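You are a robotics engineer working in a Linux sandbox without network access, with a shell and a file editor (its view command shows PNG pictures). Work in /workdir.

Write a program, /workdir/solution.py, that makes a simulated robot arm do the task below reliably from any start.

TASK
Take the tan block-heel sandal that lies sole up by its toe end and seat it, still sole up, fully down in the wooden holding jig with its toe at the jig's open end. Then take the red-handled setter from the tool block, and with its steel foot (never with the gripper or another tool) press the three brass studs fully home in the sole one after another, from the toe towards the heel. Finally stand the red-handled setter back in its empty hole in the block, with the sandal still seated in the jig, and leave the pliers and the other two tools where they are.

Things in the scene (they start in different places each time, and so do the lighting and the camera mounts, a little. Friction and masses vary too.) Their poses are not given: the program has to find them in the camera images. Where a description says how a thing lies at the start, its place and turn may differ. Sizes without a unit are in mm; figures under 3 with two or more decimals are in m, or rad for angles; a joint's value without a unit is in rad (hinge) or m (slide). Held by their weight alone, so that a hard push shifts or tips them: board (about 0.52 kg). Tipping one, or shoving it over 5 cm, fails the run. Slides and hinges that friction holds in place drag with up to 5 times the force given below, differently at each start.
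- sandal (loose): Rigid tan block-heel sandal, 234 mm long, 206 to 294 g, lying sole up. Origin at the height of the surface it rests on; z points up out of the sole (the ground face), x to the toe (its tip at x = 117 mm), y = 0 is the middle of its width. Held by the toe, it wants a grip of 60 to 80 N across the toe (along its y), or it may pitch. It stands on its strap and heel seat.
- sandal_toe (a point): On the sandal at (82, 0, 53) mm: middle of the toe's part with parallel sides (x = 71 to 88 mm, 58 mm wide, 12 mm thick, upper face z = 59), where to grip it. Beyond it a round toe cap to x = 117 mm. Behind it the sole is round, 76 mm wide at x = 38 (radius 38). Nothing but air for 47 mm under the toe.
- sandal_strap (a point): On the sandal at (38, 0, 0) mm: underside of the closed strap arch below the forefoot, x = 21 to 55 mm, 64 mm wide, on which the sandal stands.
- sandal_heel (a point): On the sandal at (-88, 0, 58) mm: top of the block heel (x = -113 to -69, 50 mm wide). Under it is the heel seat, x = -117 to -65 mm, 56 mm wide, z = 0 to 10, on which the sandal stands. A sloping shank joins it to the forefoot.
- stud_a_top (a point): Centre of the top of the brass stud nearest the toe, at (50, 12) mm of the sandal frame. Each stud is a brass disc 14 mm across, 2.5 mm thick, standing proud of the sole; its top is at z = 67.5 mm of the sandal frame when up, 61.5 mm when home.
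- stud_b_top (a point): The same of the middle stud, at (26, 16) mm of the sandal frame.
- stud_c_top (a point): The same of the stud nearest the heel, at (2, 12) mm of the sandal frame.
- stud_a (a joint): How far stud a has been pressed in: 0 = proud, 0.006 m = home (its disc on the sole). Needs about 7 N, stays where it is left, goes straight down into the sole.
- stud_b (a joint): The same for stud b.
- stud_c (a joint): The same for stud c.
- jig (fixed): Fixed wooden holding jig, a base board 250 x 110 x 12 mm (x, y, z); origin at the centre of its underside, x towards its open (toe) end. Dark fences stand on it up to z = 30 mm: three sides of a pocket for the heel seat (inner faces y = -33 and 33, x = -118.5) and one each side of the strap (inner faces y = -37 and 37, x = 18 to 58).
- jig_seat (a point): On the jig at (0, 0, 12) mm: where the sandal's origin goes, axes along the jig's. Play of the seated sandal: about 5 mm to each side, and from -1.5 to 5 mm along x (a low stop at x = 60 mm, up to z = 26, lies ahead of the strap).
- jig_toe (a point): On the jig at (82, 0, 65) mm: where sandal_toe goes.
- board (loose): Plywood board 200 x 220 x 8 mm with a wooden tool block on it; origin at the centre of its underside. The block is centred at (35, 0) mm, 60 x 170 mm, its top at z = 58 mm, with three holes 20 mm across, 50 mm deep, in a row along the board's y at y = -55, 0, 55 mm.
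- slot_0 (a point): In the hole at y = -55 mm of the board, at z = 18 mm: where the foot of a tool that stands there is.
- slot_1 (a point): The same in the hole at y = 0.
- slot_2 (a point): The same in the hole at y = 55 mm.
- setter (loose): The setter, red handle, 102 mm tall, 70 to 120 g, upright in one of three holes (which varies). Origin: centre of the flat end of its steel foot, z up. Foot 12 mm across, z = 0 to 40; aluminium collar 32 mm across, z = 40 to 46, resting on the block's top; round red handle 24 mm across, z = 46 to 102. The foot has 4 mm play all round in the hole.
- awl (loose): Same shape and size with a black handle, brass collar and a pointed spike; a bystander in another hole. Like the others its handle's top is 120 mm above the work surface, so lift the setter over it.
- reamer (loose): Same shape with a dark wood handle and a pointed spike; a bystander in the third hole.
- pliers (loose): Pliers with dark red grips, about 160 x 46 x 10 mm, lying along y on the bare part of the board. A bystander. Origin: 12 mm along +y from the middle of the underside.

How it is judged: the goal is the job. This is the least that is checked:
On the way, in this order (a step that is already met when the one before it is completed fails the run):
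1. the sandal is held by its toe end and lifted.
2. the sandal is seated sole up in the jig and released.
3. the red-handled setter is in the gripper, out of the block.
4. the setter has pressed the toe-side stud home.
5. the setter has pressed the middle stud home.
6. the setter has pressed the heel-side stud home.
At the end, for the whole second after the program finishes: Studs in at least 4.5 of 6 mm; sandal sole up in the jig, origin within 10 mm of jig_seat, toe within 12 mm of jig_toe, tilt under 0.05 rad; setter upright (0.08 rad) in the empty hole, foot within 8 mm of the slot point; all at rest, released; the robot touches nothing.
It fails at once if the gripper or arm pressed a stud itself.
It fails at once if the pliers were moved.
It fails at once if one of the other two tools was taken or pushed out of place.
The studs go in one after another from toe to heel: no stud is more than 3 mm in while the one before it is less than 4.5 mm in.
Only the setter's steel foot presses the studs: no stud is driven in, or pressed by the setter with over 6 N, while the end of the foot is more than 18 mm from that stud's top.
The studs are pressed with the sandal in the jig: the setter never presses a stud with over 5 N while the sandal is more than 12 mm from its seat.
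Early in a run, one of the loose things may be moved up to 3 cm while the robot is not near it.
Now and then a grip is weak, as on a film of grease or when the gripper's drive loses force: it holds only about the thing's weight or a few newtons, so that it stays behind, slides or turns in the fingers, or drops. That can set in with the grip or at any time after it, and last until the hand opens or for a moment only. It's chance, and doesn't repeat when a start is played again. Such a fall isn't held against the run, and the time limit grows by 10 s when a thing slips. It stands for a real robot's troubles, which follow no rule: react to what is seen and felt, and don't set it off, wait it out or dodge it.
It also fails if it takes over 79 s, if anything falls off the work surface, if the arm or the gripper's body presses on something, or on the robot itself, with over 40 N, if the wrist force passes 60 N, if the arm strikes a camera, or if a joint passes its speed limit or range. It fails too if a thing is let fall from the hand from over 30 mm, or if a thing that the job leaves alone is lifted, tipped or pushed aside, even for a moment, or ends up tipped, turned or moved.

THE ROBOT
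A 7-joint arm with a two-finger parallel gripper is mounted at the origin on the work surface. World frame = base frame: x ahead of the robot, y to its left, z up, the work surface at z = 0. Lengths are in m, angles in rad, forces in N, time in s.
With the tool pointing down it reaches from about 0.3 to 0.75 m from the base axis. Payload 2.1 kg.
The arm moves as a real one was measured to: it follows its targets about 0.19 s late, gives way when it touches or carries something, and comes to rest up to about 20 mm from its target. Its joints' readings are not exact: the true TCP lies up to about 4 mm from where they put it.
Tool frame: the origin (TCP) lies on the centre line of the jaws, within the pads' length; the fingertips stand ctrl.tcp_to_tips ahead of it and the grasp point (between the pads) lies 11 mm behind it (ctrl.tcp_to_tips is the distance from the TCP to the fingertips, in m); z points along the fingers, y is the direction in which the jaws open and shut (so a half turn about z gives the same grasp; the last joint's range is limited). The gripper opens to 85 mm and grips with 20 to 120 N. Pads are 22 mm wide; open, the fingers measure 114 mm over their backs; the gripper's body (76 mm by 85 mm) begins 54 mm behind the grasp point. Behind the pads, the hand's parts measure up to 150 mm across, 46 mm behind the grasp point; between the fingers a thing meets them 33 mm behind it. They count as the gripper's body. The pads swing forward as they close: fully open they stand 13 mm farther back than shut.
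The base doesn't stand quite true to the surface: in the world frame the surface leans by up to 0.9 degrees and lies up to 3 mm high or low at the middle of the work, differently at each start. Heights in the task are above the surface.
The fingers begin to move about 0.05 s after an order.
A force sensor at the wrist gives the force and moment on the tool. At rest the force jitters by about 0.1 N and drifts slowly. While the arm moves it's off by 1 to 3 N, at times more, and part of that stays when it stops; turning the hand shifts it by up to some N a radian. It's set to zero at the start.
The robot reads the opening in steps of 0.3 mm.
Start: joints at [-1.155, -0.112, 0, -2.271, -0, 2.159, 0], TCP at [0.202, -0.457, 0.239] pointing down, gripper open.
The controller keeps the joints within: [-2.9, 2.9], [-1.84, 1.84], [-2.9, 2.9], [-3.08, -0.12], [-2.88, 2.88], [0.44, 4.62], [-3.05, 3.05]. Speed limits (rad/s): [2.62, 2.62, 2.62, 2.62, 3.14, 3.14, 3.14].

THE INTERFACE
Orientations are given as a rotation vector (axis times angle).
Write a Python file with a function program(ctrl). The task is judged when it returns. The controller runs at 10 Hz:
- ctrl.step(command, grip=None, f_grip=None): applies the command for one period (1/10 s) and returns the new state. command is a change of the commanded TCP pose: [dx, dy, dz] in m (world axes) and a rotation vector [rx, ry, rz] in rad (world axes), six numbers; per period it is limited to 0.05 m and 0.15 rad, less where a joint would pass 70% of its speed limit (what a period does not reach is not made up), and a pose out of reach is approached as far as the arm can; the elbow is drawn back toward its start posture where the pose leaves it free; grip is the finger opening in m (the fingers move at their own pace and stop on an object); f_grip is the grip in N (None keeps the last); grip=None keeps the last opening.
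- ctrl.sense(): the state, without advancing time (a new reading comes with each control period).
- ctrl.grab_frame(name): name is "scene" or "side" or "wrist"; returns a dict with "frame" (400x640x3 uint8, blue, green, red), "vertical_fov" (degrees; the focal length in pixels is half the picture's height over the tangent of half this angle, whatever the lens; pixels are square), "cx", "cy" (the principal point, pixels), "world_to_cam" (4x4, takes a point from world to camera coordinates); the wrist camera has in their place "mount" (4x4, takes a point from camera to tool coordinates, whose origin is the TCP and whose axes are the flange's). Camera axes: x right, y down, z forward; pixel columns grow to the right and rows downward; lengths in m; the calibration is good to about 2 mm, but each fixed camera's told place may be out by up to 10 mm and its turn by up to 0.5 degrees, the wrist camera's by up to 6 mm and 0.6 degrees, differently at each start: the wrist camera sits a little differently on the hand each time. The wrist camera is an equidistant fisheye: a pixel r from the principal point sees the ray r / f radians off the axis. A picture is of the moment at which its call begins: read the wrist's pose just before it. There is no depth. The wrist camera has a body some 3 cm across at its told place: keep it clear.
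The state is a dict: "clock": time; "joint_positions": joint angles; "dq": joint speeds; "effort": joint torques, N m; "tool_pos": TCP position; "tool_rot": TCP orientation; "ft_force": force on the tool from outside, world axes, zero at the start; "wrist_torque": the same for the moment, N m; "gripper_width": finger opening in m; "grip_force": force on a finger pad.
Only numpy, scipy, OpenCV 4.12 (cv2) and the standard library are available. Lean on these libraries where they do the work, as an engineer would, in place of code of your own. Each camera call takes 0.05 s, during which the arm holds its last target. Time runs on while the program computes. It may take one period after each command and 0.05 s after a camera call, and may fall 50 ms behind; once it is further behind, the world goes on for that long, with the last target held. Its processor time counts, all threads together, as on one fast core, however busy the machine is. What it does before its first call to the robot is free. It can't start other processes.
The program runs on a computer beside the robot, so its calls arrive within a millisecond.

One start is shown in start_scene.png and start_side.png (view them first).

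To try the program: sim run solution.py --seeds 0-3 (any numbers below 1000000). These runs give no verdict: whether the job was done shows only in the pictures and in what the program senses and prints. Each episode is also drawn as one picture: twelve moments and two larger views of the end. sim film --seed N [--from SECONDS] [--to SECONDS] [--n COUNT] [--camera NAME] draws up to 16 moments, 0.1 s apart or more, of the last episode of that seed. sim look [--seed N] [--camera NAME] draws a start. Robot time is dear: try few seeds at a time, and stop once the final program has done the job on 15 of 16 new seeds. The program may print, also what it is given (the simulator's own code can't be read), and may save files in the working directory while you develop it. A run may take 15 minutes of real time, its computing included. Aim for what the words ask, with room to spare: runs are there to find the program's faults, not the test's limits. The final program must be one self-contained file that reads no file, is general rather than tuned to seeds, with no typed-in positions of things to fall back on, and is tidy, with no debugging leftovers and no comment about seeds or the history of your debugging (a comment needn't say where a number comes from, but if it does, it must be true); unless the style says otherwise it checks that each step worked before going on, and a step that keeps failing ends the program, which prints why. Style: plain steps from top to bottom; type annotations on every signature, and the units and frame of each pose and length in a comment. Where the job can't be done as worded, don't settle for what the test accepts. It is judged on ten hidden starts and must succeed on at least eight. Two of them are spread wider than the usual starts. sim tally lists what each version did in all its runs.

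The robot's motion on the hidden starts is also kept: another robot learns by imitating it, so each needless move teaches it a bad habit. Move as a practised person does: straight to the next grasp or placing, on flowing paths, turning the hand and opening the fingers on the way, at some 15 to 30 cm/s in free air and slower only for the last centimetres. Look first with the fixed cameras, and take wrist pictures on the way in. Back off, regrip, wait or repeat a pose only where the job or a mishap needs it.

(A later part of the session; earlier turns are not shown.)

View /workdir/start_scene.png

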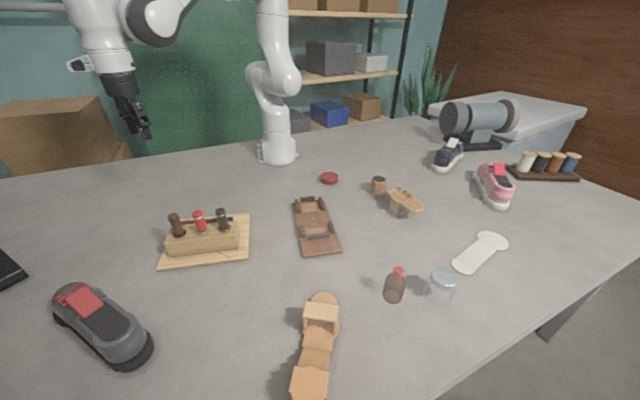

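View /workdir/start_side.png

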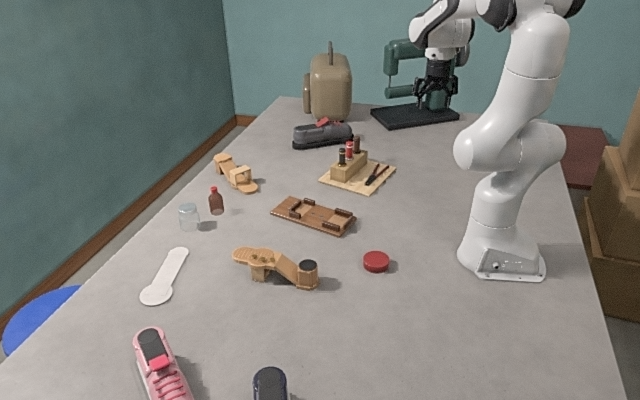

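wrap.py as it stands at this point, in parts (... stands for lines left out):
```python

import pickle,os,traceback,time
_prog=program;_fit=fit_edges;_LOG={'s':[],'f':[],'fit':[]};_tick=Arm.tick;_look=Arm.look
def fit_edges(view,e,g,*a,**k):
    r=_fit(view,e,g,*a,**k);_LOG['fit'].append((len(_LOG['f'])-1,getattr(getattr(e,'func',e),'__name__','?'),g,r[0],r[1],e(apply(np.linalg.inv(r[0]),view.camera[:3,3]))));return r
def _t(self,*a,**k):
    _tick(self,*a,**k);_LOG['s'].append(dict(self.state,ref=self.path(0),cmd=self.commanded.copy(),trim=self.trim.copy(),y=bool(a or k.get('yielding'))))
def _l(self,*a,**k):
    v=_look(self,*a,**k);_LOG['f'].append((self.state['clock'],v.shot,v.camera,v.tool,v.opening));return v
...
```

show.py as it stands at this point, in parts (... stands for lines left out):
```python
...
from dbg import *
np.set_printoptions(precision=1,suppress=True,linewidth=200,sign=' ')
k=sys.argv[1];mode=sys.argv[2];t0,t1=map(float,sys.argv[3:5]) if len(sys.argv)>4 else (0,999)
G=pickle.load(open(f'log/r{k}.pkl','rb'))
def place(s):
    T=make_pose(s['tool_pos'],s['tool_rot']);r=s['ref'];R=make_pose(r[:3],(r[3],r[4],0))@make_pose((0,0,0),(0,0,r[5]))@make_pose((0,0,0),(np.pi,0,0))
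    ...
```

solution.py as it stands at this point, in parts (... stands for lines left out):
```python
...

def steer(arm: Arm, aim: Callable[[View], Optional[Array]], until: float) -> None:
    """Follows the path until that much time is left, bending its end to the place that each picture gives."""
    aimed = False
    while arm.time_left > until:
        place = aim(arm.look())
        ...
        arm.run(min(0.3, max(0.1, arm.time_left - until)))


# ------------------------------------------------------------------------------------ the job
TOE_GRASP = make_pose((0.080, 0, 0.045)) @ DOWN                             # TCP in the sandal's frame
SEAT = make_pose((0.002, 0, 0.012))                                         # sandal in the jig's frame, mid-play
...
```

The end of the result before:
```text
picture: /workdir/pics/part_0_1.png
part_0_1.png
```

View /workdir/pics/part_0_1.png

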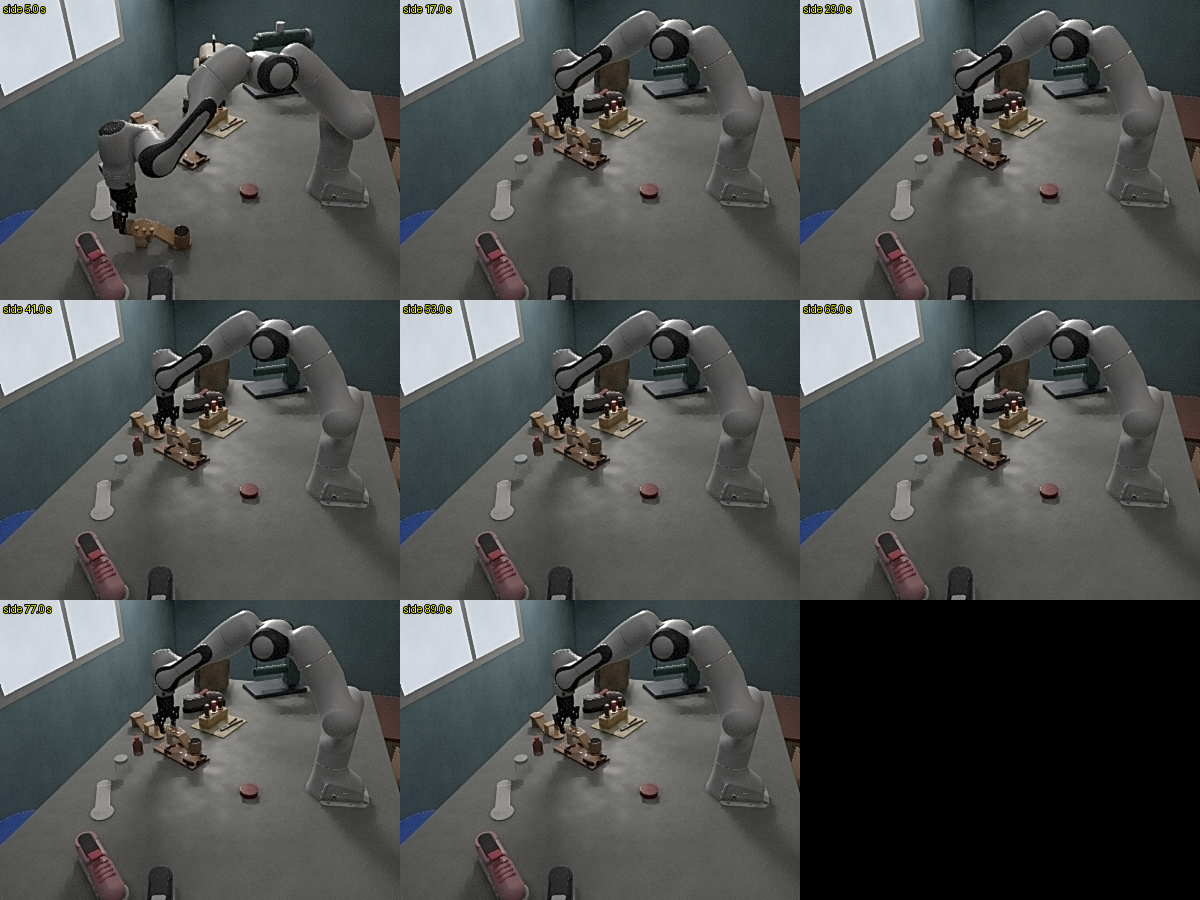

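```bash
cd /workdir; python3 - <<'E'
s=open('solution.py').read()
a=s.index('    aimed = False');b=s.index('# ------------------------------------------------------------------------------------ the job')
s=s[:a]+'''    end, aimed = arm.time + arm.time_left - until, False
    while arm.time < end:
        place = aim(arm.look())
        if place is not None:
            aimed = True
            arm.stroke(place, duration=float(np.clip(end - arm.time + 0.2, 0.4, 0.8)))
        elif not aimed and arm.time > end - 0.7:
            raise Mishap("the wrist camera does not show what the hand is going for")
        arm.run(float(np.clip(end - arm.time, 0.1, 0.3)))


'''+s[b:]
open('solution.py','w').write(s)
s=open('wrap.py').read()
s=s.replace("        k=len(","        _LOG['f']=[(c,dict(sh,frame=cv2.imencode('.jpg',sh['frame'],[cv2.IMWRITE_JPEG_QUALITY,99,cv2.IMWRITE_JPEG_SAMPLING_FACTOR,cv2.IMWRITE_JPEG_SAMPLING_FACTOR_444])[1]),*r) for c,sh,*r in _LOG['f']]\n        k=len(")
s=s.replace("    _tick(self,*a,**k);_LOG","    assert self.state['clock']<LIMIT\n    try:_tick(self,*a,**k)\n    finally:_LOG").replace("_prog=program;","LIMIT=60;_prog=program;")
open('wrap.py','w').write(s)
s=open('dbg.py').read()
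s+='''
def load(k):
    import pickle
    G=pickle.load(open(f'log/r{k}.pkl','rb'))
    for f in G['f']:
        if f[1]['frame'].ndim<3:f[1]['frame']=cv2.imdecode(f[1]['frame'],1)
    return G
'''
open('dbg.py','w').write(s)
s=open('show.py').read().replace("pickle.load(open(f'log/r{k}.pkl','rb'))","load(k)");open('show.py','w').write(s)
E
cat solution.py wrap.py > dev.py; time sim run dev.py --seeds 1; python3 show.py 1 f;python3 show.py 1 s
```

```text
seed 1: ran (30.22 s, 0.12 s of it while the program computed)
  peaks (forces smoothed over 0.04 s; joint_speed as a share of its limit): {'wrist_N': 21.65, 'joint_speed': 0.47}
  printed:
    Done: the sandal is seated, its studs are home and the setter is back in its hole.
    log 1
seed 1 drawn, picture: /workdir/pics/film_17_1.png
1 run
2  0.00 finger_e [2.4 2.4 -0.2 | 0.000 0.000 0.001] 0.94 hand [-497.2 -3.2 239.9 | -0.008 0.003 -1.156]
3  1.97 jig_edge [605.6 -93.1 -3.2 | -0.000 -0.000 -0.495] 0.76 hand [196.2 -183.2 193.4 | 0.000 -0.001 -0.158]
3  1.97 jig_edge [607.4 -85.2 0.6 | -0.000 0.000 -0.399] 0.79 hand [192.9 -190.5 189.6 | 0.001 -0.002 -0.254]
4  2.32 jig_edge [606.5 -88.1 0.7 | -0.000 -0.000 -0.457] 0.78 hand [226.1 -79.2 191.4 | -0.000 -0.002 -0.074]
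4  2.32 jig_edge [605.0 -88.8 2.4 | -0.000 0.000 -0.472] 0.81 hand [225.2 -77.7 189.7 | -0.000 -0.002 -0.059]
7  3.37 sandal_e [493.6 415.3 -3.8 | -0.000 0.000 0.098] 0.10 hand [-15.0 -194.9 193.8 | -0.007 0.004 -0.244]
7  3.37 sandal_e [523.1 414.5 -6.7 | 0.001 0.002 0.129] 0.60 hand [14.4 -198.4 196.6 | -0.006 0.002 -0.275]
8  3.72 sandal_e [522.3 414.5 -7.8 | 0.001 0.003 0.137] 0.82 hand [1.5 -107.3 199.4 | -0.009 0.001 -0.161]
9  4.07 sandal_e [520.8 413.2 -6.2 | -0.001 -0.003 0.137] 0.93 hand [-51.4 -37.5 186.5 | -0.008 0.009 -0.082]
10  4.42 sandal_e [519.6 413.0 -5.3 | -0.003 -0.009 0.136] 0.94 hand [-78.7 -4.0 142.1 | 0.003 0.014 -0.008]
11  4.77 sandal_e [518.7 413.4 -4.8 | -0.004 -0.010 0.137] 0.90 hand [-85.0 -5.0 94.6 | 0.014 -0.002 0.001]
12  5.72 sandal_e [519.5 412.9 -4.2 | -0.008 -0.009 0.141] 0.81 hand [-79.2 1.0 44.0 | -0.008 0.003 -0.002]
13  6.17 sandal_e [520.6 414.6 7.0 | -0.004 -0.024 0.139] 0.77 hand [-78.5 1.1 45.5 | -0.008 0.017 -0.001]
14  6.52 sandal_e [522.8 405.3 45.3 | -0.008 -0.029 0.124] 0.78 hand [-78.4 1.1 45.6 | -0.009 0.018 -0.001]
15  6.87 sandal_e [528.6 350.2 52.9 | -0.008 -0.016 0.065] 0.76 hand [-78.3 1.2 45.7 | -0.010 0.019 -0.001]
16  7.22 sandal_e [541.3 265.6 54.4 | -0.004 -0.009 -0.040] 0.78 hand [-78.4 1.3 45.7 | -0.011 0.018 -0.002]
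17  7.57 sandal_e [554.5 184.9 53.6 | -0.002 -0.008 -0.141] 0.75 hand [-78.3 1.5 45.9 | -0.013 0.019 -0.002]
18  7.92 sandal_e [569.5 102.0 53.9 | -0.001 -0.005 -0.243] 0.79 hand [-78.3 1.5 45.8 | -0.014 0.017 -0.002]
19  8.27 mark_edg [583.5 20.1 57.2 | -0.000 -0.013 -0.345] 0.75 hand [-78.1 1.4 44.5 | -0.014 0.026 -0.002]
20  8.62 mark_edg [600.6 -57.2 54.4 | 0.000 -0.004 -0.437] 0.75 hand [-78.4 1.4 44.3 | -0.014 0.021 -0.003]
20  8.62 jig_edge [607.3 -84.3 2.4 | -0.000 0.000 -0.465] 0.95 hand [-59.9 23.9 95.7 | -0.014 0.017 0.026]
21  8.87 mark_edg [607.7 -86.1 48.4 | 0.000 -0.004 -0.469] 0.75 hand [-78.5 1.4 44.3 | -0.014 0.019 -0.002]
21  8.87 jig_edge [605.4 -88.1 2.3 | -0.000 0.000 -0.465] 0.86 hand [-78.9 4.9 90.2 | -0.015 0.015 -0.006]
22 11.52 mark_edg [607.7 -88.5 8.2 | -0.001 0.008 -0.468] 0.82 hand [-76.4 0.4 114.6 | -0.012 0.009 0.004]
23 12.67 board_ed [512.8 -409.5 1.7 | -0.003 0.002 -0.370] 1.00 hand [95.5 135.4 188.8 | -0.009 0.012 -0.874]
23 12.67 setter_e [525.6 -473.3 19.8 | -0.002 -0.003 -1.941] 0.00 hand [159.9 144.0 169.9 | 0.012 0.009 0.697]
24 13.02 board_ed [512.5 -409.8 1.1 | -0.007 0.002 -0.369] 1.00 hand [71.2 68.3 190.5 | -0.011 0.004 -1.228]
24 13.02 setter_e [544.7 -422.6 19.0 | -0.002 -0.007 -1.939] 0.60 hand [83.0 35.9 172.4 | 0.004 0.011 0.343]
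25 13.37 board_ed [512.5 -409.5 0.6 | -0.013 0.002 -0.370] 0.88 hand [20.0 43.6 182.4 | -0.012 -0.001 -1.505]
25 13.37 setter_e [545.1 -421.7 18.5 | -0.003 -0.014 -1.941] 0.65 hand [21.9 8.8 164.5 | -0.001 0.012 0.066]
26 13.72 board_ed [512.7 -409.1 0.1 | -0.018 0.003 -0.370] 0.89 hand [0.3 36.8 155.1 | -0.010 0.002 -1.571]
26 13.72 setter_e [545.1 -421.9 17.9 | -0.004 -0.018 -1.941] 0.64 hand [0.6 2.0 137.2 | 0.001 0.011 -0.000]
27 14.07 board_ed [513.0 -408.5 -0.1 | -0.020 0.003 -0.369] 1.00 hand [-0.5 34.9 115.0 | -0.011 0.003 -1.570]
27 14.07 setter_e [545.4 -421.7 17.6 | -0.005 -0.021 -1.940] 0.79 hand [0.3 0.1 97.1 | 0.001 0.011 0.000]
28 15.42 setter_e [545.0 -423.3 33.5 | -0.006 -0.032 -1.939] 0.89 hand [2.1 0.3 76.2 | 0.001 0.007 0.000]
29 15.77 setter_e [543.6 -424.7 93.0 | -0.004 -0.029 -1.938] 0.99 hand [2.0 0.2 76.4 | 0.001 0.005 0.000]
30 16.12 setter_e [555.6 -395.4 135.8 | -0.001 -0.014 -1.944] 0.96 hand [1.4 0.3 76.6 | 0.001 -0.002 -0.000]
31 16.47 setter_e [580.3 -316.9 141.1 | -0.010 -0.012 -1.942] 0.69 hand [1.4 0.2 76.6 | 0.001 -0.001 -0.000]
32 16.82 setter_e [610.8 -230.5 140.6 | -0.010 -0.009 -1.941] 0.62 hand [1.6 0.3 76.4 | 0.001 0.000 -0.000]
33 17.17 setter_e [637.6 -147.2 140.1 | -0.008 -0.009 -1.939] 0.64 hand [1.8 0.2 76.1 | 0.001 0.004 0.000]
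33 17.17 mark_edg [608.0 -90.4 6.5 | -0.001 0.006 -0.466] 0.88 hand [-41.3 47.1 209.9 | 0.005 0.001 -1.473]
34 17.52 setter_e [657.6 -103.5 113.0 | -0.007 0.002 -1.940] 0.93 hand [1.5 0.3 76.5 | 0.001 -0.001 -0.000]
34 17.52 mark_edg [607.3 -90.2 6.4 | -0.001 0.006 -0.463] 0.93 hand [7.5 51.2 183.4 | -0.002 0.002 -1.478]
35 19.37 setter_e [658.9 -101.3 68.6 | -0.003 0.001 -1.941] 0.93 hand [1.6 0.3 76.4 | 0.001 0.000 -0.000]
36 21.72 setter_e [637.6 -88.1 69.1 | -0.006 -0.002 -1.939] 0.90 hand [1.7 0.3 76.2 | 0.001 0.003 0.000]
37 23.87 setter_e [614.5 -80.3 69.3 | -0.005 -0.001 -1.942] 0.93 hand [1.8 0.3 76.4 | 0.001 0.002 0.000]
38 24.42 setter_e [615.5 -82.7 97.5 | -0.006 -0.001 -1.943] 0.92 hand [1.7 0.3 76.5 | 0.001 0.001 -0.000]
39 24.77 setter_e [606.3 -117.0 135.1 | -0.004 -0.004 -1.940] 0.67 hand [1.7 0.2 76.2 | 0.001 0.003 0.000]
40 25.12 setter_e [587.7 -201.4 143.9 | -0.004 -0.005 -1.941] 0.58 hand [1.6 0.2 76.2 | 0.001 0.001 -0.000]
40 25.12 setter_e [587.7 -201.8 119.1 | -0.005 -0.005 -1.941] 0.05 hand [1.9 -0.0 101.0 | -0.000 0.001 0.000]
40 25.12 setter_e [587.6 -201.5 143.3 | -0.004 -0.002 -1.941] 0.58 hand [1.7 0.3 76.8 | 0.001 -0.001 -0.000]
40 25.12 setter_e [587.6 -201.5 143.5 | -0.004 -0.003 -1.941] 0.58 hand [1.7 0.2 76.6 | 0.001 -0.000 -0.000]
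40 25.12 setter_e [587.6 -201.5 143.7 | -0.004 -0.004 -1.941] 0.58 hand [1.7 0.2 76.3 | 0.001 0.000 -0.000]
40 25.12 setter_e [587.7 -201.4 143.9 | -0.004 -0.005 -1.941] 0.58 hand [1.6 0.2 76.2 | 0.001 0.001 -0.000]
40 25.12 setter_e [587.7 -201.4 144.2 | -0.004 -0.006 -1.941] 0.60 hand [1.6 0.2 75.9 | 0.001 0.002 0.000]
40 25.12 setter_e [587.7 -202.3 145.7 | -0.005 -0.015 -1.941] 0.31 hand [2.4 -0.1 74.4 | -0.001 0.011 -0.000]
40 25.12 setter_e [587.9 -201.6 157.1 | -0.004 -0.010 -1.941] 0.09 hand [1.8 0.0 63.0 | 0.000 0.006 0.000]
41 25.47 setter_e [571.4 -291.4 139.7 | -0.007 -0.006 -1.940] 0.83 hand [1.4 0.2 76.6 | 0.001 -0.003 -0.000]
42 25.82 setter_e [554.6 -378.0 140.1 | -0.004 -0.010 -1.941] 0.91 hand [1.5 0.3 76.8 | 0.001 -0.003 -0.000]
42 25.82 board_ed [512.7 -410.0 1.2 | -0.021 0.003 -0.370] 0.91 hand [44.6 27.1 216.4 | -0.009 0.002 -1.571]
43 26.17 setter_e [545.0 -420.0 125.0 | -0.006 -0.020 -1.940] 1.00 hand [1.9 0.2 76.4 | 0.001 0.004 0.000]
43 26.17 board_ed [512.7 -410.0 0.7 | -0.024 0.003 -0.370] 0.93 hand [2.1 33.1 201.0 | -0.007 0.003 -1.570]
44 26.52 setter_e [545.3 -423.1 90.5 | -0.005 -0.024 -1.939] 0.99 hand [1.8 0.3 76.5 | 0.001 0.002 0.000]
44 26.52 board_ed [513.0 -409.4 0.4 | -0.024 0.003 -0.370] 0.93 hand [-1.3 34.8 166.8 | -0.002 0.002 -1.569]
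45 28.87 setter_e [545.8 -421.8 18.2 | -0.011 -0.031 -1.940] 0.79 hand [1.2 1.7 126.6 | -0.014 0.010 -0.001]
 0.37    201.1 -455.5  235.4 |e  -0   0  -0   0   0  -0 |F   0.0  -0.2   0.2 |M -0.02 -0.02 -0.00 |85.0 0
 0.47    200.8 -453.9  233.3 |e  -1   1  -1   3   1  -1 |F  -0.2  -0.0   1.3 |M -0.05  0.03  0.00 |85.0 0
 0.57    202.7 -449.1  225.2 |e  -1   1  -2   3   2   0 |F   0.3   0.0   2.0 |M -0.10  0.04  0.01 |85.0 0
 0.67    207.9 -437.6  212.0 |e   0   2  -4   5   4   5 |F  -0.9  -0.6  -1.4 |M -0.09  0.02  0.01 |85.0 0
 0.77    215.9 -420.1  200.0 |e   1   3  -2   9   6   8 |F   0.3   0.4  -1.6 |M -0.05  0.01  0.01 |85.0 0
 0.87    225.4 -399.0  193.7 |e   2   2   0  11   5   7 |F  -0.2   0.1  -1.7 |M -0.04 -0.00  0.00 |85.0 0
 0.97    235.3 -376.1  192.2 |e   1  -0   2   7   4   3 |F   1.0   0.2  -0.4 |M -0.03 -0.01  0.00 |85.0 0
 1.07    245.3 -351.1  191.9 |e   0  -1   2   2   3   1 |F  -1.1  -0.1   0.2 |M -0.02  0.00  0.01 |85.0 0
 1.17    255.5 -324.0  191.3 |e   0   0   1   0   3   1 |F  -1.1  -0.2  -1.6 |M  0.03 -0.00  0.01 |85.0 0
 1.27    266.0 -297.5  191.1 |e  -0   1   1  -2   2   1 |F   0.7   1.3   0.1 |M  0.04 -0.01 -0.00 |85.0 0
 1.37    276.4 -272.4  191.4 |e  -0   0   1  -6   0   1 |F   1.4   1.2   1.2 |M  0.02 -0.01  0.01 |85.0 0
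 1.47    286.6 -247.4  191.4 |e  -1  -1   1  -8  -3  -0 |F   1.0   1.4  -1.0 |M  0.02  0.01  0.01 |85.0 0
 1.57    296.5 -221.4  191.1 |e  -2  -1   1  -7  -2  -1 |F   0.0   1.2  -0.7 |M  0.04  0.03  0.02 |85.0 0
 1.67    307.0 -195.7  190.8 |e  -2  -1   1  -7  -2  -0 |F  -1.1   2.0  -0.2 |M  0.03  0.01  0.01 |85.0 0
 1.77    317.7 -170.2  190.7 |e  -2  -1   1  -8  -3  -0 |F  -0.6   1.4   0.1 |M  0.04  0.02  0.01 |85.0 0
 1.87    328.3 -144.8  190.6 |e  -2  -2   1  -7  -3  -1 |F   0.3   1.1   2.9 |M  0.04  0.02  0.01 |85.0 0
 1.97    338.3 -119.2  190.0 |e  -3  -2  -0  -6  -3  -1 |F   0.8   2.3   0.5 |M  0.04 -0.03  0.02 |85.0 0
 2.12    350.9  -83.7  190.1 |e  -4   1   0  -9  -4   3 |F   0.1   2.2  -0.6 |M  0.11  0.02  0.01 |85.0 0
 2.22    359.3  -65.1  191.4 |e  -6  -7   1 -10  -5  -5 |F   0.9   0.5  -0.8 |M -0.03  0.08  0.01 |85.0 0
 2.32    371.1  -41.8  191.7 |e  -5  -9   2  -5  -3  -5 |F   1.5   0.3   0.9 |M -0.05  0.05  0.01 |85.0 0
 2.47    390.5    1.4  190.1 |e   1   1   0   1   3   5 |F   1.4   1.6  -0.0 |M  0.13 -0.02  0.02 |85.0 0
 2.57    400.5   25.1  188.4 |e  -0  -1  -2   7   3  -4 |F   0.9   1.3  -1.2 |M  0.01  0.02  0.03 |85.0 0
 2.67    410.8   49.1  188.0 |e  -0  -3  -2  14   2  -7 |F   0.5   0.8   1.4 |M -0.00  0.04  0.02 |85.0 0
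 2.82    427.2   85.7  189.3 |e   2   0  -1   1   3   6 |F   0.3   1.6   1.4 |M  0.10 -0.01  0.02 |85.0 0
 2.92    436.3  107.0  189.3 |e   1  -4  -1  -4   3  -0 |F  -0.3   0.1  -0.4 |M -0.01  0.05  0.02 |85.0 0
 3.02    446.6  131.3  189.5 |e   0  -6  -0  -4   2  -0 |F   0.7   0.3  -0.6 |M -0.03  0.05  0.02 |85.0 0
 3.17    463.4  174.1  189.9 |e   3   4  -0   6  -3   7 |F   0.7   2.8   0.5 |M  0.14  0.01  0.02 |85.0 0
 3.27    471.6  196.6  188.7 |e   1   1  -1   9   0  -1 |F   0.4   1.4  -1.0 |M -0.00  0.06  0.02 |85.0 0
 3.37    481.0  219.1  188.9 |e  -0  -3  -1   4   4   1 |F  -0.6   0.4  -1.2 |M -0.07  0.06  0.03 |85.0 0
 3.52    497.1  261.4  190.9 |e   2   7   1   8   2   8 |F  -1.3   2.5   0.6 |M  0.12  0.02  0.04 |85.0 0
 3.62    505.9  284.3  190.3 |e  -0   4   0  12   5  -1 |F   0.4   1.1  -1.5 |M  0.03  0.10  0.03 |85.0 0
 3.72    519.2  305.4  190.6 |e  -0   0   1   8   4   2 |F   0.2   1.4  -0.3 |M -0.04  0.10  0.03 |85.0 0
 3.87    545.1  340.8  191.1 |e   4   6   3   9   3   7 |F   0.4   2.8  -0.3 |M  0.11 -0.00  0.03 |85.0 0
 3.97    559.6  359.6  186.5 |e   0   2   1  11   7  -3 |F  -0.2   2.1  -2.1 |M  0.02  0.05  0.03 |85.0 0
 4.07    575.4  377.4  179.8 |e  -1  -2  -1   5   5 -13 |F   1.4   2.9   0.8 |M  0.01 -0.02  0.04 |85.0 0
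 4.22    592.5  403.8  163.8 |e   1   1  -5  -1  -0 -18 |F   1.5   2.3   0.1 |M  0.11 -0.02  0.03 |85.0 0
 4.32    596.7  415.4  150.7 |e  -1  -1  -5  -3   1 -12 |F   1.7   2.6  -0.1 |M  0.15 -0.00  0.03 |85.0 0
 4.42    598.8  420.1  136.4 |e  -2  -3  -4  -7   2  -4 |F   1.1   2.1   0.5 |M  0.10  0.02  0.03 |85.0 0
 4.57    601.7  421.4  114.7 |e   1  -4  -4 -11  -4  -4 |F   1.5   1.9  -0.2 |M  0.05  0.04  0.03 |85.0 0
 4.67    602.2  421.3  103.1 |e   2  -3   0 -14  -7  -2 |F   1.3   1.6  -0.6 |M  0.05  0.05  0.04 |85.0 0
 4.77    602.2  421.7   90.9 |e   2  -3   3 -16 -11   1 |F   0.9   1.8   0.5 |M  0.06  0.05  0.04 |85.0 0
 4.92    600.7  421.6   70.3 |e   1  -2  -1 -16 -12   4 |F  -0.0   2.2  -1.0 |M  0.05  0.08  0.04 |85.0 0
 5.02    599.2  421.9   60.1 |e   0  -2  -1 -11  -5  -0 |F   0.5   1.5   0.5 |M  0.04  0.06  0.04 |85.0 0
 5.12    597.9  423.3   53.1 |e  -0  -1   0  -2   1  -8 |F   0.5   1.9  -0.1 |M  0.05  0.07  0.03 |85.0 0
 5.22    598.1  423.8   48.3 |e   1  -1   1   1   1  -6 |F   0.8   2.6  -0.2 |M  0.05  0.06  0.04 |85.0 0
 5.32    599.2  422.8   44.2 |e   2  -2   1  -6  -5   2 |F   0.4   1.9   0.3 |M  0.02  0.04  0.04 |85.0 0
 5.42    598.8  423.1   41.3 |e   1  -1   0  -9  -7   3 |F   0.7   1.6  -0.5 |M  0.02  0.04  0.04 |85.0 0
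 5.52    596.1  425.7   40.4 |e  -1   1  -1  -1   2  -4 |F   0.5   2.4   0.7 |M  0.07  0.07  0.03 |79.5 0
 5.62    594.9  426.7   40.0 |e  -3   2  -1   6  10  -3 |F  -0.0   2.4   0.2 |M  0.08  0.09  0.03 |65.9 0
 5.72    597.5  424.8   40.3 |e   0   0  -1   4   3   2 |F  -0.7   2.6  -0.7 |M  0.38  0.40 -0.13 |56.2 83
 5.87    598.2  424.5   40.6 |e   1   0  -0  -6  -5   4 |F   0.8   2.4   0.8 |M  0.25  0.14 -0.13 |56.2 83
 5.97    598.0  425.2   41.6 |e   0   1  -0  -8  -7   3 |F  -0.3   1.0  -0.9 |M -0.33  0.14  0.26 |56.2 82
 6.07    597.3  426.0   44.9 |e  -0   2  -3   0  -0   1 |F   0.9   1.6  -2.9 |M  0.11 -0.19  0.03 |56.2 83
 6.17    597.9  426.2   53.1 |e   0   2  -5   8   4   1 |F   0.8   1.6  -3.5 |M  0.08 -0.20  0.02 |56.2 83
 6.32    599.6  424.2   72.8 |e   2  -0  -4   7   1   1 |F   0.4   2.3  -2.6 |M  0.05 -0.21  0.05 |56.2 83
 6.42    600.0  421.9   84.3 |e   2  -1  -5   6  -1  -2 |F   0.8   3.2  -1.4 |M  0.12 -0.19  0.03 |56.2 83
 6.52    599.9  415.9   91.7 |e   1  -1  -4   4  -2  -5 |F   0.4   2.8  -1.8 |M  0.21 -0.21  0.00 |56.2 83
 6.67    600.7  395.9   96.4 |e  -1  -3  -2  -3   2   2 |F  -0.1   1.7  -1.7 |M  0.07 -0.18  0.04 |56.2 83
 6.77    603.0  379.3   97.8 |e  -1   2  -1  -5   2   9 |F   0.1   2.9  -2.0 |M  0.17 -0.19  0.02 |56.2 83
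 6.87    606.8  356.4   98.4 |e  -1   5  -0  -3   2   7 |F   1.3   4.1  -2.7 |M  0.20 -0.20  0.01 |56.2 83
 7.02    614.1  312.0   98.7 |e   1  -5   0  -3   3  -2 |F   0.8   0.2  -3.1 |M -0.13 -0.28  0.05 |56.2 83
 7.12    617.2  287.0   99.2 |e   0  -2   1  -3   4   3 |F  -0.2   3.5  -1.6 |M -0.03 -0.25  0.04 |56.2 83
 7.22    620.1  263.3   99.4 |e  -1   2   1  -1   3   3 |F   0.8   2.7  -3.6 |M  0.06 -0.22  0.02 |56.2 83
 7.37    625.6  223.5   98.9 |e  -1  -2   0  -0   2  -4 |F  -0.2   0.4  -1.7 |M -0.13 -0.27  0.05 |56.2 83
 7.47    628.9  199.7   98.7 |e  -2   1   0  -0   2   3 |F   1.3   1.1  -1.3 |M -0.00 -0.22  0.03 |56.2 83
 7.57    632.6  174.6   98.7 |e  -2   4   0   1   2   2 |F  -0.4   1.8  -3.0 |M  0.05 -0.22  0.02 |56.2 83
 7.72    639.5  131.8   98.7 |e  -0  -3   0   1   1  -5 |F   1.1   0.2  -1.9 |M -0.19 -0.27  0.04 |56.2 83
 7.82    642.8  107.8   98.7 |e  -1   0   0   1   1   1 |F  -0.8   1.8  -0.6 |M -0.07 -0.21  0.03 |56.2 83
 7.92    646.2   83.8   98.8 |e  -2   4   0   2   0   1 |F  -0.2   1.4  -1.5 |M  0.02 -0.27  0.00 |56.2 83
 8.07    650.4   42.3   99.0 |e  -3  -2   0   1  -2  -5 |F  -0.8   2.2  -2.9 |M -0.22 -0.24  0.04 |56.2 83
 8.17    653.0   18.3   99.7 |e  -4   2   1   0  -3   1 |F   0.6   0.7  -2.7 |M -0.10 -0.17  0.03 |56.2 83
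 8.27    657.7   -5.9  100.7 |e  -3   5   2   0  -2   1 |F  -0.2   2.1  -2.3 |M -0.02 -0.19  0.01 |56.2 83
< truncated lines 145-198 >
... 5   1   1 |F  -1.2  -0.6   0.1 |M -0.02 -0.05 -0.02 |55.1 0
14.22    545.6 -421.7  104.9 |e  -0  -1   0  -3   6   5 |F  -1.0  -0.3   0.1 |M -0.03 -0.03 -0.01 |55.1 0
14.32    545.8 -420.9  100.1 |e  -0  -0   1  -2   5   2 |F  -1.3   0.1   0.0 |M -0.01 -0.03 -0.02 |55.1 0
14.42    547.2 -419.5   96.3 |e   1   1   1   3  -0   2 |F  -1.1   0.1  -0.5 |M -0.00 -0.05 -0.01 |55.1 0
14.52    547.9 -419.1   93.6 |e   2   1   0   7  -5   1 |F  -1.1   0.4  -0.3 |M  0.01 -0.06 -0.02 |55.1 0
14.62    546.2 -420.9   92.7 |e  -0  -1   0   3  -1   3 |F  -1.2   0.3  -0.2 |M -0.01 -0.01 -0.01 |55.1 0
14.72    544.7 -422.7   92.7 |e  -2  -2   0  -5   5   1 |F  -1.1  -0.4   0.2 |M -0.05 -0.00 -0.01 |49.0 0
14.82    545.7 -421.1   92.4 |e  -1  -1  -0  -4   5  -0 |F  -0.9  -0.2  -0.1 |M -0.01 -0.04 -0.01 |34.3 0
14.92    547.5 -418.9   92.3 |e   1   1  -0   2   1   2 |F  -0.7   0.5   0.3 |M  0.07 -0.25 -0.02 |21.9 98
15.02    547.5 -418.9   92.2 |e   1   1  -0   7  -3  -1 |F  -0.5   0.3   2.3 |M  0.31 -0.25 -0.01 |21.9 98
15.12    546.2 -420.6   92.3 |e  -0  -0  -0   6  -3  -1 |F  -1.6  -0.7  -0.8 |M -0.03 -0.01 -0.00 |21.9 98
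15.22    545.0 -422.6   93.5 |e  -1  -2  -2  -3   3   2 |F  -1.0  -0.0  -2.4 |M  0.11 -0.20 -0.01 |21.9 98
15.32    545.8 -421.7   98.6 |e  -0  -1  -3  -6   4   1 |F  -0.8   0.3  -2.8 |M  0.00 -0.04 -0.01 |21.9 98
15.42    547.2 -419.8  109.6 |e   1   1  -4  -3   3   0 |F  -0.1  -0.5  -0.8 |M  0.01 -0.05 -0.01 |21.9 98
15.57    548.3 -420.0  135.6 |e   2   0   1  -2  -2   2 |F  -1.1   0.3  -0.8 |M  0.01 -0.08 -0.01 |21.9 98
15.67    546.9 -421.5  152.5 |e   1  -1  -2  -4  -2   3 |F  -1.6   0.1  -1.4 |M -0.04 -0.02 -0.01 |21.9 98
15.77    545.5 -421.3  169.3 |e  -1  -1  -4  -4   1   2 |F  -1.4   0.0  -2.8 |M -0.07  0.02 -0.02 |21.9 98
15.92    549.1 -413.8  194.0 |e   1   3  -1  -1  -2  -3 |F  -0.2  -0.4  -0.1 |M -0.05 -0.05 -0.01 |21.9 98
16.02    552.5 -405.8  205.3 |e   2   2  -2   1  -5  -3 |F  -1.5  -1.0  -0.1 |M -0.09  0.00 -0.01 |21.9 98
16.12    556.9 -393.1  212.4 |e   1  -1  -1   2  -5  -4 |F  -2.2  -2.2  -1.2 |M -0.11  0.04  0.00 |21.9 98
16.27    567.2 -361.5  216.3 |e   1   2  -0   0   1  -3 |F  -0.5   1.7  -1.1 |M  0.02 -0.05 -0.01 |21.9 98
16.37    573.9 -339.1  217.1 |e  -1  -1   1   1   5  -1 |F  -1.5  -0.4  -0.9 |M -0.05 -0.02 -0.01 |21.9 98
16.47    582.3 -315.0  217.6 |e  -2  -4   1   2   5  -2 |F  -1.7  -0.7  -2.4 |M -0.08 -0.02 -0.01 |21.9 98
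16.62    597.0 -275.0  217.6 |e   0   3   1  -0   3   0 |F   0.4   0.5  -0.9 |M  0.07 -0.09 -0.02 |21.9 98
16.72    604.4 -252.3  217.3 |e  -1  -1   1  -2   5   2 |F  -1.5   0.1  -1.1 |M -0.03 -0.03 -0.01 |21.9 98
16.82    612.6 -228.7  217.0 |e  -3  -4   0  -0   4  -1 |F  -1.2   0.3  -2.0 |M -0.09 -0.01 -0.00 |21.9 98
16.97    626.4 -188.5  217.0 |e  -1   3   0   1   2   0 |F  -0.9  -0.5   1.2 |M  0.06 -0.10 -0.01 |21.9 98
17.07    632.8 -166.1  217.1 |e  -4  -1   1  -2   2   2 |F  -1.8   0.4  -1.2 |M -0.01 -0.06 -0.01 |21.9 98
17.17    639.1 -145.5  216.2 |e  -6  -5   1  -4   2   1 |F  -0.6   1.2  -0.3 |M -0.01 -0.00 -0.01 |21.9 98
17.32    650.9 -118.6  208.6 |e  -2  -2  -0  -1  -1   0 |F  -0.1   0.5  -1.6 |M  0.08 -0.08 -0.02 |21.9 98
17.42    655.8 -108.0  200.1 |e  -1  -2   1   0  -1   1 |F  -0.7   0.2  -1.0 |M  0.03 -0.10 -0.01 |21.9 98
17.52    658.9 -102.5  189.5 |e  -0  -2   2   0  -1  -0 |F  -0.1   0.7  -0.8 |M  0.01 -0.07 -0.01 |21.9 98
17.67    660.4  -99.7  172.9 |e   1   0  -0   1   1  -1 |F  -1.0  -0.1  -1.4 |M -0.03 -0.04 -0.01 |21.9 98
17.77    660.5  -99.5  165.6 |e   1   1   1   2   2  -1 |F  -1.4   0.0  -1.1 |M -0.05 -0.05 -0.01 |21.9 98
17.87 Y  660.7  -99.4  161.4 |e   1   1   1   2   1  -1 |F  -0.1  -0.1  -0.9 |M -0.05 -0.05 -0.00 |21.9 98
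17.97 Y  660.2  -99.3  159.4 |e   1   1   1   2  -0  -1 |F  -1.1   0.1  -1.0 |M -0.04 -0.02 -0.01 |21.9 98
18.07 Y  659.7  -99.2  158.3 |e   1   1   1   2   0  -1 |F  -0.8   0.2  -0.6 |M -0.04 -0.04 -0.01 |21.9 98
18.17 Y  659.3  -99.1  156.9 |e   0   1   1   2  -0  -1 |F  -1.1  -0.3  -0.4 |M -0.04 -0.03 -0.01 |21.9 98
18.27 Y  659.1  -99.5  154.7 |e   0   1   1   2  -2  -1 |F  -0.7  -0.1  -0.4 |M -0.04 -0.03 -0.00 |21.9 98
18.37 Y  659.2  -99.9  151.4 |e   0   0   1   2  -2  -2 |F  -2.8   0.7   9.2 |M  0.37  0.72 -0.00 |21.9 99
18.47 Y  659.8 -100.1  151.4 |e   1   0   6   1  -4  -2 |F  -1.8   0.1   3.9 |M  0.05  0.21 -0.01 |21.9 99
18.57 Y  659.9 -100.1  151.3 |e   1   0  10   1  -5  -2 |F  -2.6   0.4   7.2 |M  0.18  0.43 -0.00 |21.9 99
18.67 Y  659.8 -100.1  151.2 |e   1   0  14   1  -4  -2 |F  -2.1   0.3   8.7 |M  0.17  0.37 -0.00 |21.9 99
18.77 Y  659.8 -100.1  151.1 |e   1   0  19  -0  -4  -2 |F  -2.0   0.5  10.8 |M  0.18  0.37 -0.00 |21.9 99
18.87 Y  659.7 -100.0  150.7 |e   1   0  23  -0  -4  -2 |F  -1.6   0.2  11.8 |M  0.18  0.20 -0.01 |21.9 99
18.97 Y  659.7 -100.1  149.0 |e   1   0  26  -0  -3  -2 |F  -1.1   0.3  11.8 |M  0.19  0.05 -0.01 |21.9 99
19.07 Y  659.7 -100.1  145.9 |e   1   0  27  -0  -1  -2 |F  -1.1  -0.0  11.7 |M  0.17 -0.06 -0.01 |21.9 99
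19.17 Y  660.0 -100.1  144.9 |e   1   0  31  -0  -2  -2 |F  -2.9   0.4  18.8 |M  0.30  0.71 -0.00 |21.9 100
19.27 Y  660.0 -100.1  144.8 |e   1   0  35  -1  -2  -2 |F  -3.3   0.8  20.9 |M  0.41  0.86  0.00 |21.9 100
19.37    660.0 -100.1  144.9 |e   1   0   0  -1  -2  -1 |F  -2.8   0.7  18.7 |M  0.39  0.72 -0.01 |21.9 100
19.52    660.1 -100.6  145.8 |e   1  -0   1  -2  -3  -2 |F  -1.0  -0.1   0.0 |M -0.00 -0.03 -0.00 |21.9 98
19.62    659.9 -101.3  145.9 |e   1  -1   0  -2  -3  -2 |F  -1.1  -0.2  -0.3 |M -0.03 -0.08 -0.01 |21.9 98
19.72    658.5 -101.6  146.5 |e  -0  -1  -1  -2   2  -2 |F  -1.5  -0.4  -1.2 |M -0.05 -0.02 -0.01 |21.9 98
19.82    657.6 -101.1  149.0 |e  -1  -1  -3  -2   4  -1 |F  -0.7  -0.7  -1.1 |M -0.06 -0.02 -0.01 |21.9 98
19.92    657.1  -99.3  152.5 |e  -0  -0  -3  -3   1   2 |F  -0.5  -0.6  -0.4 |M -0.08 -0.09 -0.01 |21.9 98
20.02    653.0  -95.7  155.0 |e   0   0  -1  -3   3   6 |F  -1.0  -0.2  -1.1 |M -0.04 -0.06 -0.01 |21.9 98
20.12    647.3  -91.6  156.7 |e   0   0   0  -3   6   7 |F  -1.4   0.5  -0.8 |M -0.02 -0.02 -0.01 |21.9 98
20.22    643.0  -88.9  157.9 |e   1  -1   1  -4   5   6 |F  -1.7   0.6  -0.5 |M -0.01 -0.02 -0.01 |21.9 98
20.32 Y  640.6  -87.6  158.2 |e   1  -1   2  -3   3   5 |F  -1.1  -0.0  -1.1 |M -0.01 -0.04 -0.01 |21.9 98
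20.42 Y  639.0  -87.4  157.6 |e  -0  -1   1  -1   4   4 |F  -0.8   0.2  -1.2 |M -0.03 -0.03 -0.01 |21.9 98
20.52 Y  638.2  -87.3  156.4 |e  -1  -1   1  -1   5   3 |F  -0.9  -0.1  -0.4 |M -0.04 -0.02 -0.01 |21.9 98
20.62 Y  638.0  -87.1  155.0 |e  -1  -1   1  -2   3   4 |F  -1.1  -0.7  -0.9 |M -0.05 -0.04 -0.01 |21.9 98
20.72 Y  637.9  -86.9  153.2 |e  -1  -1   1  -2   1   4 |F  -1.0  -0.4  -0.1 |M -0.04 -0.03 -0.01 |21.9 98
20.82 Y  638.2  -86.7  151.9 |e  -1  -1   4  -3  -1   4 |F  -1.1  -0.4   2.1 |M -0.04  0.06 -0.01 |21.9 98
20.92 Y  638.6  -86.8  151.8 |e  -1  -1   8  -3  -2   4 |F  -2.1  -0.2   4.5 |M  0.02  0.28 -0.01 |21.9 98
21.02 Y  638.8  -86.8  151.7 |e  -0  -1  12  -2  -3   3 |F  -2.0  -0.0   6.9 |M  0.03  0.38 -0.00 |21.9 98
21.12 Y  638.7  -86.8  151.6 |e  -0  -1  17  -2  -3   2 |F  -2.3  -0.1   9.1 |M  0.03  0.48 -0.01 |21.9 99
21.22 Y  638.7  -86.8  151.5 |e  -1  -1  21  -2  -2   2 |F  -2.5  -0.2  11.2 |M  0.04  0.58  0.00 |21.9 99
21.32 Y  638.6  -86.8  150.8 |e  -1  -1  25  -2  -2   2 |F  -1.9  -0.3  11.7 |M -0.03  0.26 -0.00 |21.9 99
21.42 Y  638.6  -86.8  148.8 |e  -1  -1  27  -2  -0   2 |F  -1.2  -0.1  12.3 |M -0.06  0.13 -0.00 |21.9 99
21.52 Y  638.7  -86.8  145.3 |e  -1  -1  28  -2   1   2 |F  -3.0   0.2  21.0 |M  0.03  0.47  0.00 |21.9 100
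21.62 Y  638.9  -86.7  145.2 |e  -0  -1  33  -1   1   2 |F  -3.4  -0.1  18.9 |M  0.01  0.97  0.01 |21.9 100
21.72    638.9  -86.8  145.3 |e  -0  -1   0  -1   0   1 |F  -2.8  -0.2  17.5 |M -0.01  0.74  0.01 |21.9 100
21.87    639.3  -86.8  146.1 |e   0  -1   1  -1  -1   1 |F  -0.9  -0.2   0.1 |M -0.08 -0.02 -0.02 |21.9 98
21.97    639.4  -86.5  146.2 |e   0  -0   0  -1  -1   2 |F  -1.2  -0.1  -1.0 |M -0.04 -0.03 -0.02 |21.9 98
22.07    639.4  -86.0  147.3 |e   0   0  -1  -1  -0   2 |F   0.0  -0.1  -1.1 |M -0.03 -0.05 -0.00 |21.9 98
22.17    638.8  -85.7  150.4 |e  -0   0  -2   0   1   1 |F  -0.7   0.3  -1.2 |M -0.04 -0.04 -0.01 |21.9 98
22.27    637.7  -85.3  154.1 |e   1   0  -1  -0  -1   1 |F   0.5  -0.3  -0.6 |M -0.06 -0.10 -0.01 |21.9 98
22.37    632.7  -83.7  156.4 |e   1   0  -0  -1   1  -1 |F  -1.2  -0.2  -0.6 |M -0.06 -0.06 -0.01 |21.9 98
22.47    626.2  -81.4  157.7 |e   1   0   1  -1   4  -1 |F  -0.7  -0.3  -0.3 |M -0.02 -0.01 -0.01 |21.9 98
22.57    621.1  -79.6  158.6 |e   2   0   2  -1   3   0 |F  -0.9   0.5  -0.6 |M -0.02 -0.01 -0.01 |21.9 98
22.67 Y  618.2  -79.1  158.9 |e   2  -0   2  -1   2  -0 |F  -1.1  -0.4  -0.5 |M -0.03 -0.03 -0.01 |21.9 98
22.77 Y  616.2  -79.1  158.3 |e   0  -0   2   0   3  -2 |F  -0.9  -0.2  -0.4 |M -0.03 -0.03 -0.00 |21.9 98
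22.87 Y  615.2  -79.1  157.1 |e  -1  -0   1   0   4  -2 |F  -0.6  -0.0  -0.5 |M -0.04 -0.03 -0.01 |21.9 98
22.97 Y  615.0  -79.0  155.8 |e  -1  -0   1   0   2  -2 |F  -0.8   0.3  -0.4 |M -0.04 -0.04 -0.01 |21.9 98
23.07 Y  614.9  -79.0  154.0 |e  -1   0   2   0   0  -2 |F  -1.1   0.4  -0.4 |M -0.05 -0.03 -0.01 |21.9 98
23.17 Y  614.8  -78.9  151.8 |e  -1   0   4   0  -0  -2 |F  -1.8   0.0   5.6 |M  0.07  0.40 -0.01 |21.9 98
23.27 Y  615.4  -79.0  151.8 |e  -1  -0   8  -0  -2  -2 |F  -1.5   0.1   4.5 |M  0.02  0.25  0.00 |21.9 98
23.37 Y  615.7  -79.0  151.7 |e  -0  -0  12  -1  -3  -2 |F  -2.0  -0.1   6.7 |M  0.05  0.40 -0.00 |21.9 98
23.47 Y  615.6  -79.0  151.1 |e  -0  -0  16  -1  -3  -2 |F  -1.5  -0.1   7.2 |M -0.03  0.24 -0.01 |21.9 98
23.57 Y  615.6  -79.0  148.9 |e  -0  -0  18  -0  -1  -2 |F  -1.8   0.2   7.1 |M -0.01  0.13 -0.02 |21.9 98
23.67 Y  615.7  -79.0  145.6 |e  -0  -0  20   0   0  -2 |F  -4.5   0.5  26.1 |M  0.37  1.27  0.01 |21.9 101
23.77 Y  615.9  -79.0  145.7 |e  -0  -0  24  -0  -0  -2 |F  -2.6   0.0  14.0 |M  0.07  0.68 -0.00 |21.9 99
23.87    615.8  -79.0  145.7 |e  -0  -0   0  -0  -0  -2 |F  -2.3   0.0  14.0 |M  0.06  0.53 -0.00 |21.9 100
24.02    616.1  -79.1  146.4 |e   0  -0   1  -0  -1  -2 |F  -0.8   0.1  -0.4 |M -0.04 -0.02 -0.01 |21.9 98
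24.12    616.3  -79.1  146.8 |e   0  -0   0  -0  -2  -2 |F  -0.8  -0.0  -1.4 |M -0.04 -0.04 -0.02 |21.9 98
24.22    616.1  -79.1  150.5 |e   0  -0  -0  -0   1  -2 |F  -1.4   0.2  -1.5 |M -0.03 -0.03 -0.02 |21.9 98
24.32    616.6  -79.5  160.0 |e   1  -1  -0  -1   2  -2 |F   0.0  -1.2  -1.1 |M -0.01 -0.05 -0.01 |21.9 98
24.42    616.9  -81.4  174.0 |e   1  -2   0  -1   1  -3 |F  -0.5  -0.0  -1.0 |M  0.01 -0.05 -0.01 |21.9 98
24.57    614.7  -89.9  195.4 |e   0  -3   2  -1  -3  -3 |F  -1.5  -0.0  -0.2 |M -0.01 -0.05 -0.01 |21.9 98
24.67    611.7  -99.1  204.9 |e  -0   1  -1  -0  -3  -2 |F  -1.0   1.8  -0.7 |M  0.08 -0.03 -0.02 |21.9 98
24.77    607.5 -115.6  211.3 |e  -0   3  -2  -0  -1  -0 |F   1.0   1.1  -1.7 |M  0.10 -0.04 -0.02 |21.9 98
24.92    599.6 -153.6  216.5 |e  -2  -3  -0   1  -0  -3 |F  -1.2  -0.4  -1.4 |M -0.12 -0.04 -0.01 |21.9 98
25.02    593.9 -176.4  218.4 |e  -2   2   2   3  -1  -4 |F  -0.8  -1.0  -0.8 |M -0.03 -0.01 -0.01 |21.9 98
25.12    588.9 -199.9  220.1 |e  -1   6   3   2  -1  -1 |F  -0.1   0.2   0.5 |M  0.04 -0.02 -0.01 |21.9 98
25.27    581.9 -241.0  219.5 |e  -1  -0   3   1  -1  -1 |F  -0.5  -1.0  -0.1 |M -0.13 -0.01 -0.01 |21.9 98
25.37    577.5 -264.7  217.4 |e  -0   4   1   3   0  -3 |F  -0.9   0.2  -0.6 |M -0.01 -0.03 -0.01 |21.9 98
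25.47    572.9 -289.8  216.3 |e   1   6  -0   4   2  -1 |F  -1.1  -0.0  -0.7 |M  0.04 -0.05 -0.01 |21.9 98
25.62    564.8 -332.5  217.2 |e  -0  -2   1   3   0  -2 |F  -0.9  -1.0  -1.1 |M -0.15 -0.02 -0.01 |21.9 98
25.72    559.9 -355.6  217.3 |e   0   2   1   4  -0  -3 |F  -0.9  -2.0  -1.5 |M -0.07 -0.01 -0.01 |21.9 98
25.82    556.1 -376.0  216.9 |e   1   6   0   4  -0  -1 |F  -1.8   0.4  -0.6 |M -0.05 -0.01 -0.01 |21.9 98
25.97    551.3 -402.3  213.3 |e   1   1  -2   2  -1  -1 |F  -0.9  -1.2  -0.1 |M -0.15 -0.05 -0.00 |21.9 98
26.07    548.7 -412.3  208.6 |e   1   1  -2   3   0  -1 |F   0.3  -1.1   0.2 |M -0.10 -0.03 -0.01 |21.9 98
26.17    546.8 -417.2  201.4 |e  -1   0  -1   3   2  -0 |F  -0.8  -0.2  -0.7 |M -0.07 -0.01 -0.01 |21.9 98
26.32    546.6 -419.8  186.8 |e  -1  -1  -1   1   2  -0 |F  -0.0   0.6  -1.2 |M -0.01 -0.04 -0.01 |21.9 98
26.42    546.8 -420.1  177.1 |e  -0  -1   2   0   3   0 |F  -1.4  -0.4  -0.8 |M -0.02 -0.03 -0.01 |21.9 98
26.52    547.1 -420.0  167.0 |e   0  -1   4  -1   3   2 |F  -0.3  -0.5  -0.9 |M -0.03 -0.04  0.00 |21.9 98
26.67    547.3 -419.0  152.5 |e   0   0   1   0   3   4 |F  -1.1   0.1  -1.6 |M -0.00 -0.04 -0.01 |21.9 98
26.77 Y  547.4 -418.7  146.9 |e   0   0  -0   2   3   4 |F  -0.9  -0.4  -0.5 |M -0.01 -0.04 -0.00 |21.9 98
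26.87 Y  547.5 -418.8  144.6 |e   0  -0  -0   2   1   4 |F  -1.1  -0.1  -0.7 |M  0.00 -0.03 -0.01 |21.9 98
26.97 Y  547.6 -419.0  143.7 |e   0  -1  -0   1  -1   4 |F  -1.1  -0.1  -0.8 |M -0.01 -0.04 -0.01 |21.9 98
27.07 Y  547.6 -418.7  142.0 |e   0  -0   0   2  -3   3 |F  -1.1   0.1  -0.1 |M -0.02 -0.02 -0.01 |21.9 98
27.17 Y  547.6 -418.1  138.7 |e   0   0   1   2  -3   2 |F  -1.2  -0.2  -0.3 |M -0.01 -0.02 -0.01 |21.9 98
27.27 Y  547.8 -417.7  133.6 |e   0   1   1   3  -3   1 |F  -1.1   0.0  -0.5 |M -0.01 -0.03 -0.01 |21.9 98
27.37 Y  547.8 -417.7  127.5 |e   0   1   1   3  -3   1 |F  -1.3  -0.1  -0.5 |M -0.00 -0.04 -0.01 |21.9 98
27.47 Y  547.5 -418.0  120.9 |e   0   0   1   3  -2   2 |F  -1.2  -0.4  -1.3 |M -0.01 -0.04 -0.01 |21.9 98
27.57 Y  547.3 -418.3  114.3 |e  -0   0   1   2  -1   2 |F  -1.1   0.0  -0.7 |M -0.01 -0.03 -0.01 |21.9 98
27.67 Y  547.4 -418.2  107.7 |e   0   0   0   3  -2   1 |F  -0.6  -0.5  -0.2 |M -0.01 -0.04 -0.01 |21.9 98
27.77 Y  547.7 -417.9  101.3 |e   0   0   1   3  -2  -0 |F  -1.2  -0.1  -0.9 |M -0.00 -0.04 -0.01 |21.9 98
27.87 Y  547.7 -418.0   95.1 |e   0   0   1   2  -2   1 |F  -1.4   0.0  -1.2 |M -0.01 -0.05 -0.01 |21.9 98
27.97 Y  548.0 -418.8   92.2 |e   1  -0   3  -1  -2   2 |F  -0.9   0.1   0.9 |M -0.02 -0.04 -0.02 |21.9 98
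28.07 Y  548.1 -418.9   92.1 |e   1  -0   7  -2  -2   2 |F  -2.1   0.5   5.1 |M  0.19  0.42 -0.00 |21.9 98
28.17    547.9 -418.7   91.5 |e   1  -0  -1   0  -2   1 |F  -0.8   0.2   0.1 |M -0.01 -0.02 -0.01 |28.0 0
28.27    547.8 -418.4   90.7 |e   0   0  -1   3  -3   0 |F  -0.4  -0.6   0.3 |M -0.03 -0.08  0.00 |42.7 0
28.37    547.6 -418.9   91.3 |e   0  -0  -1   1  -2   1 |F  -0.6  -0.5  -0.3 |M -0.01 -0.03 -0.00 |54.8 0
28.47    547.4 -419.6   93.7 |e   0  -1   1  -4   0   1 |F  -0.2  -0.4  -0.4 |M -0.02 -0.04 -0.01 |55.1 0
28.57    547.4 -419.1  101.5 |e   0  -1   1  -3   2   1 |F  -1.2  -0.6  -1.0 |M  0.01 -0.03 -0.01 |55.1 0
28.67    548.6 -418.7  115.8 |e   1  -0   0  -1   0   1 |F  -0.7  -0.5  -0.3 |M  0.00 -0.05 -0.01 |55.1 0
28.77    549.4 -418.6  132.2 |e   2  -0  -2  -1  -4   0 |F  -0.2   0.4   2.1 |M -0.01 -0.04 -0.01 |55.1 0
28.87    548.6 -418.6  144.7 |e   1  -0  -3  -1  -6  -1 |F  -0.7  -0.2   1.6 |M -0.00 -0.03 -0.01 |55.1 0

real	1m56.669s
user	0m0.059s
sys	0m0.020s
```

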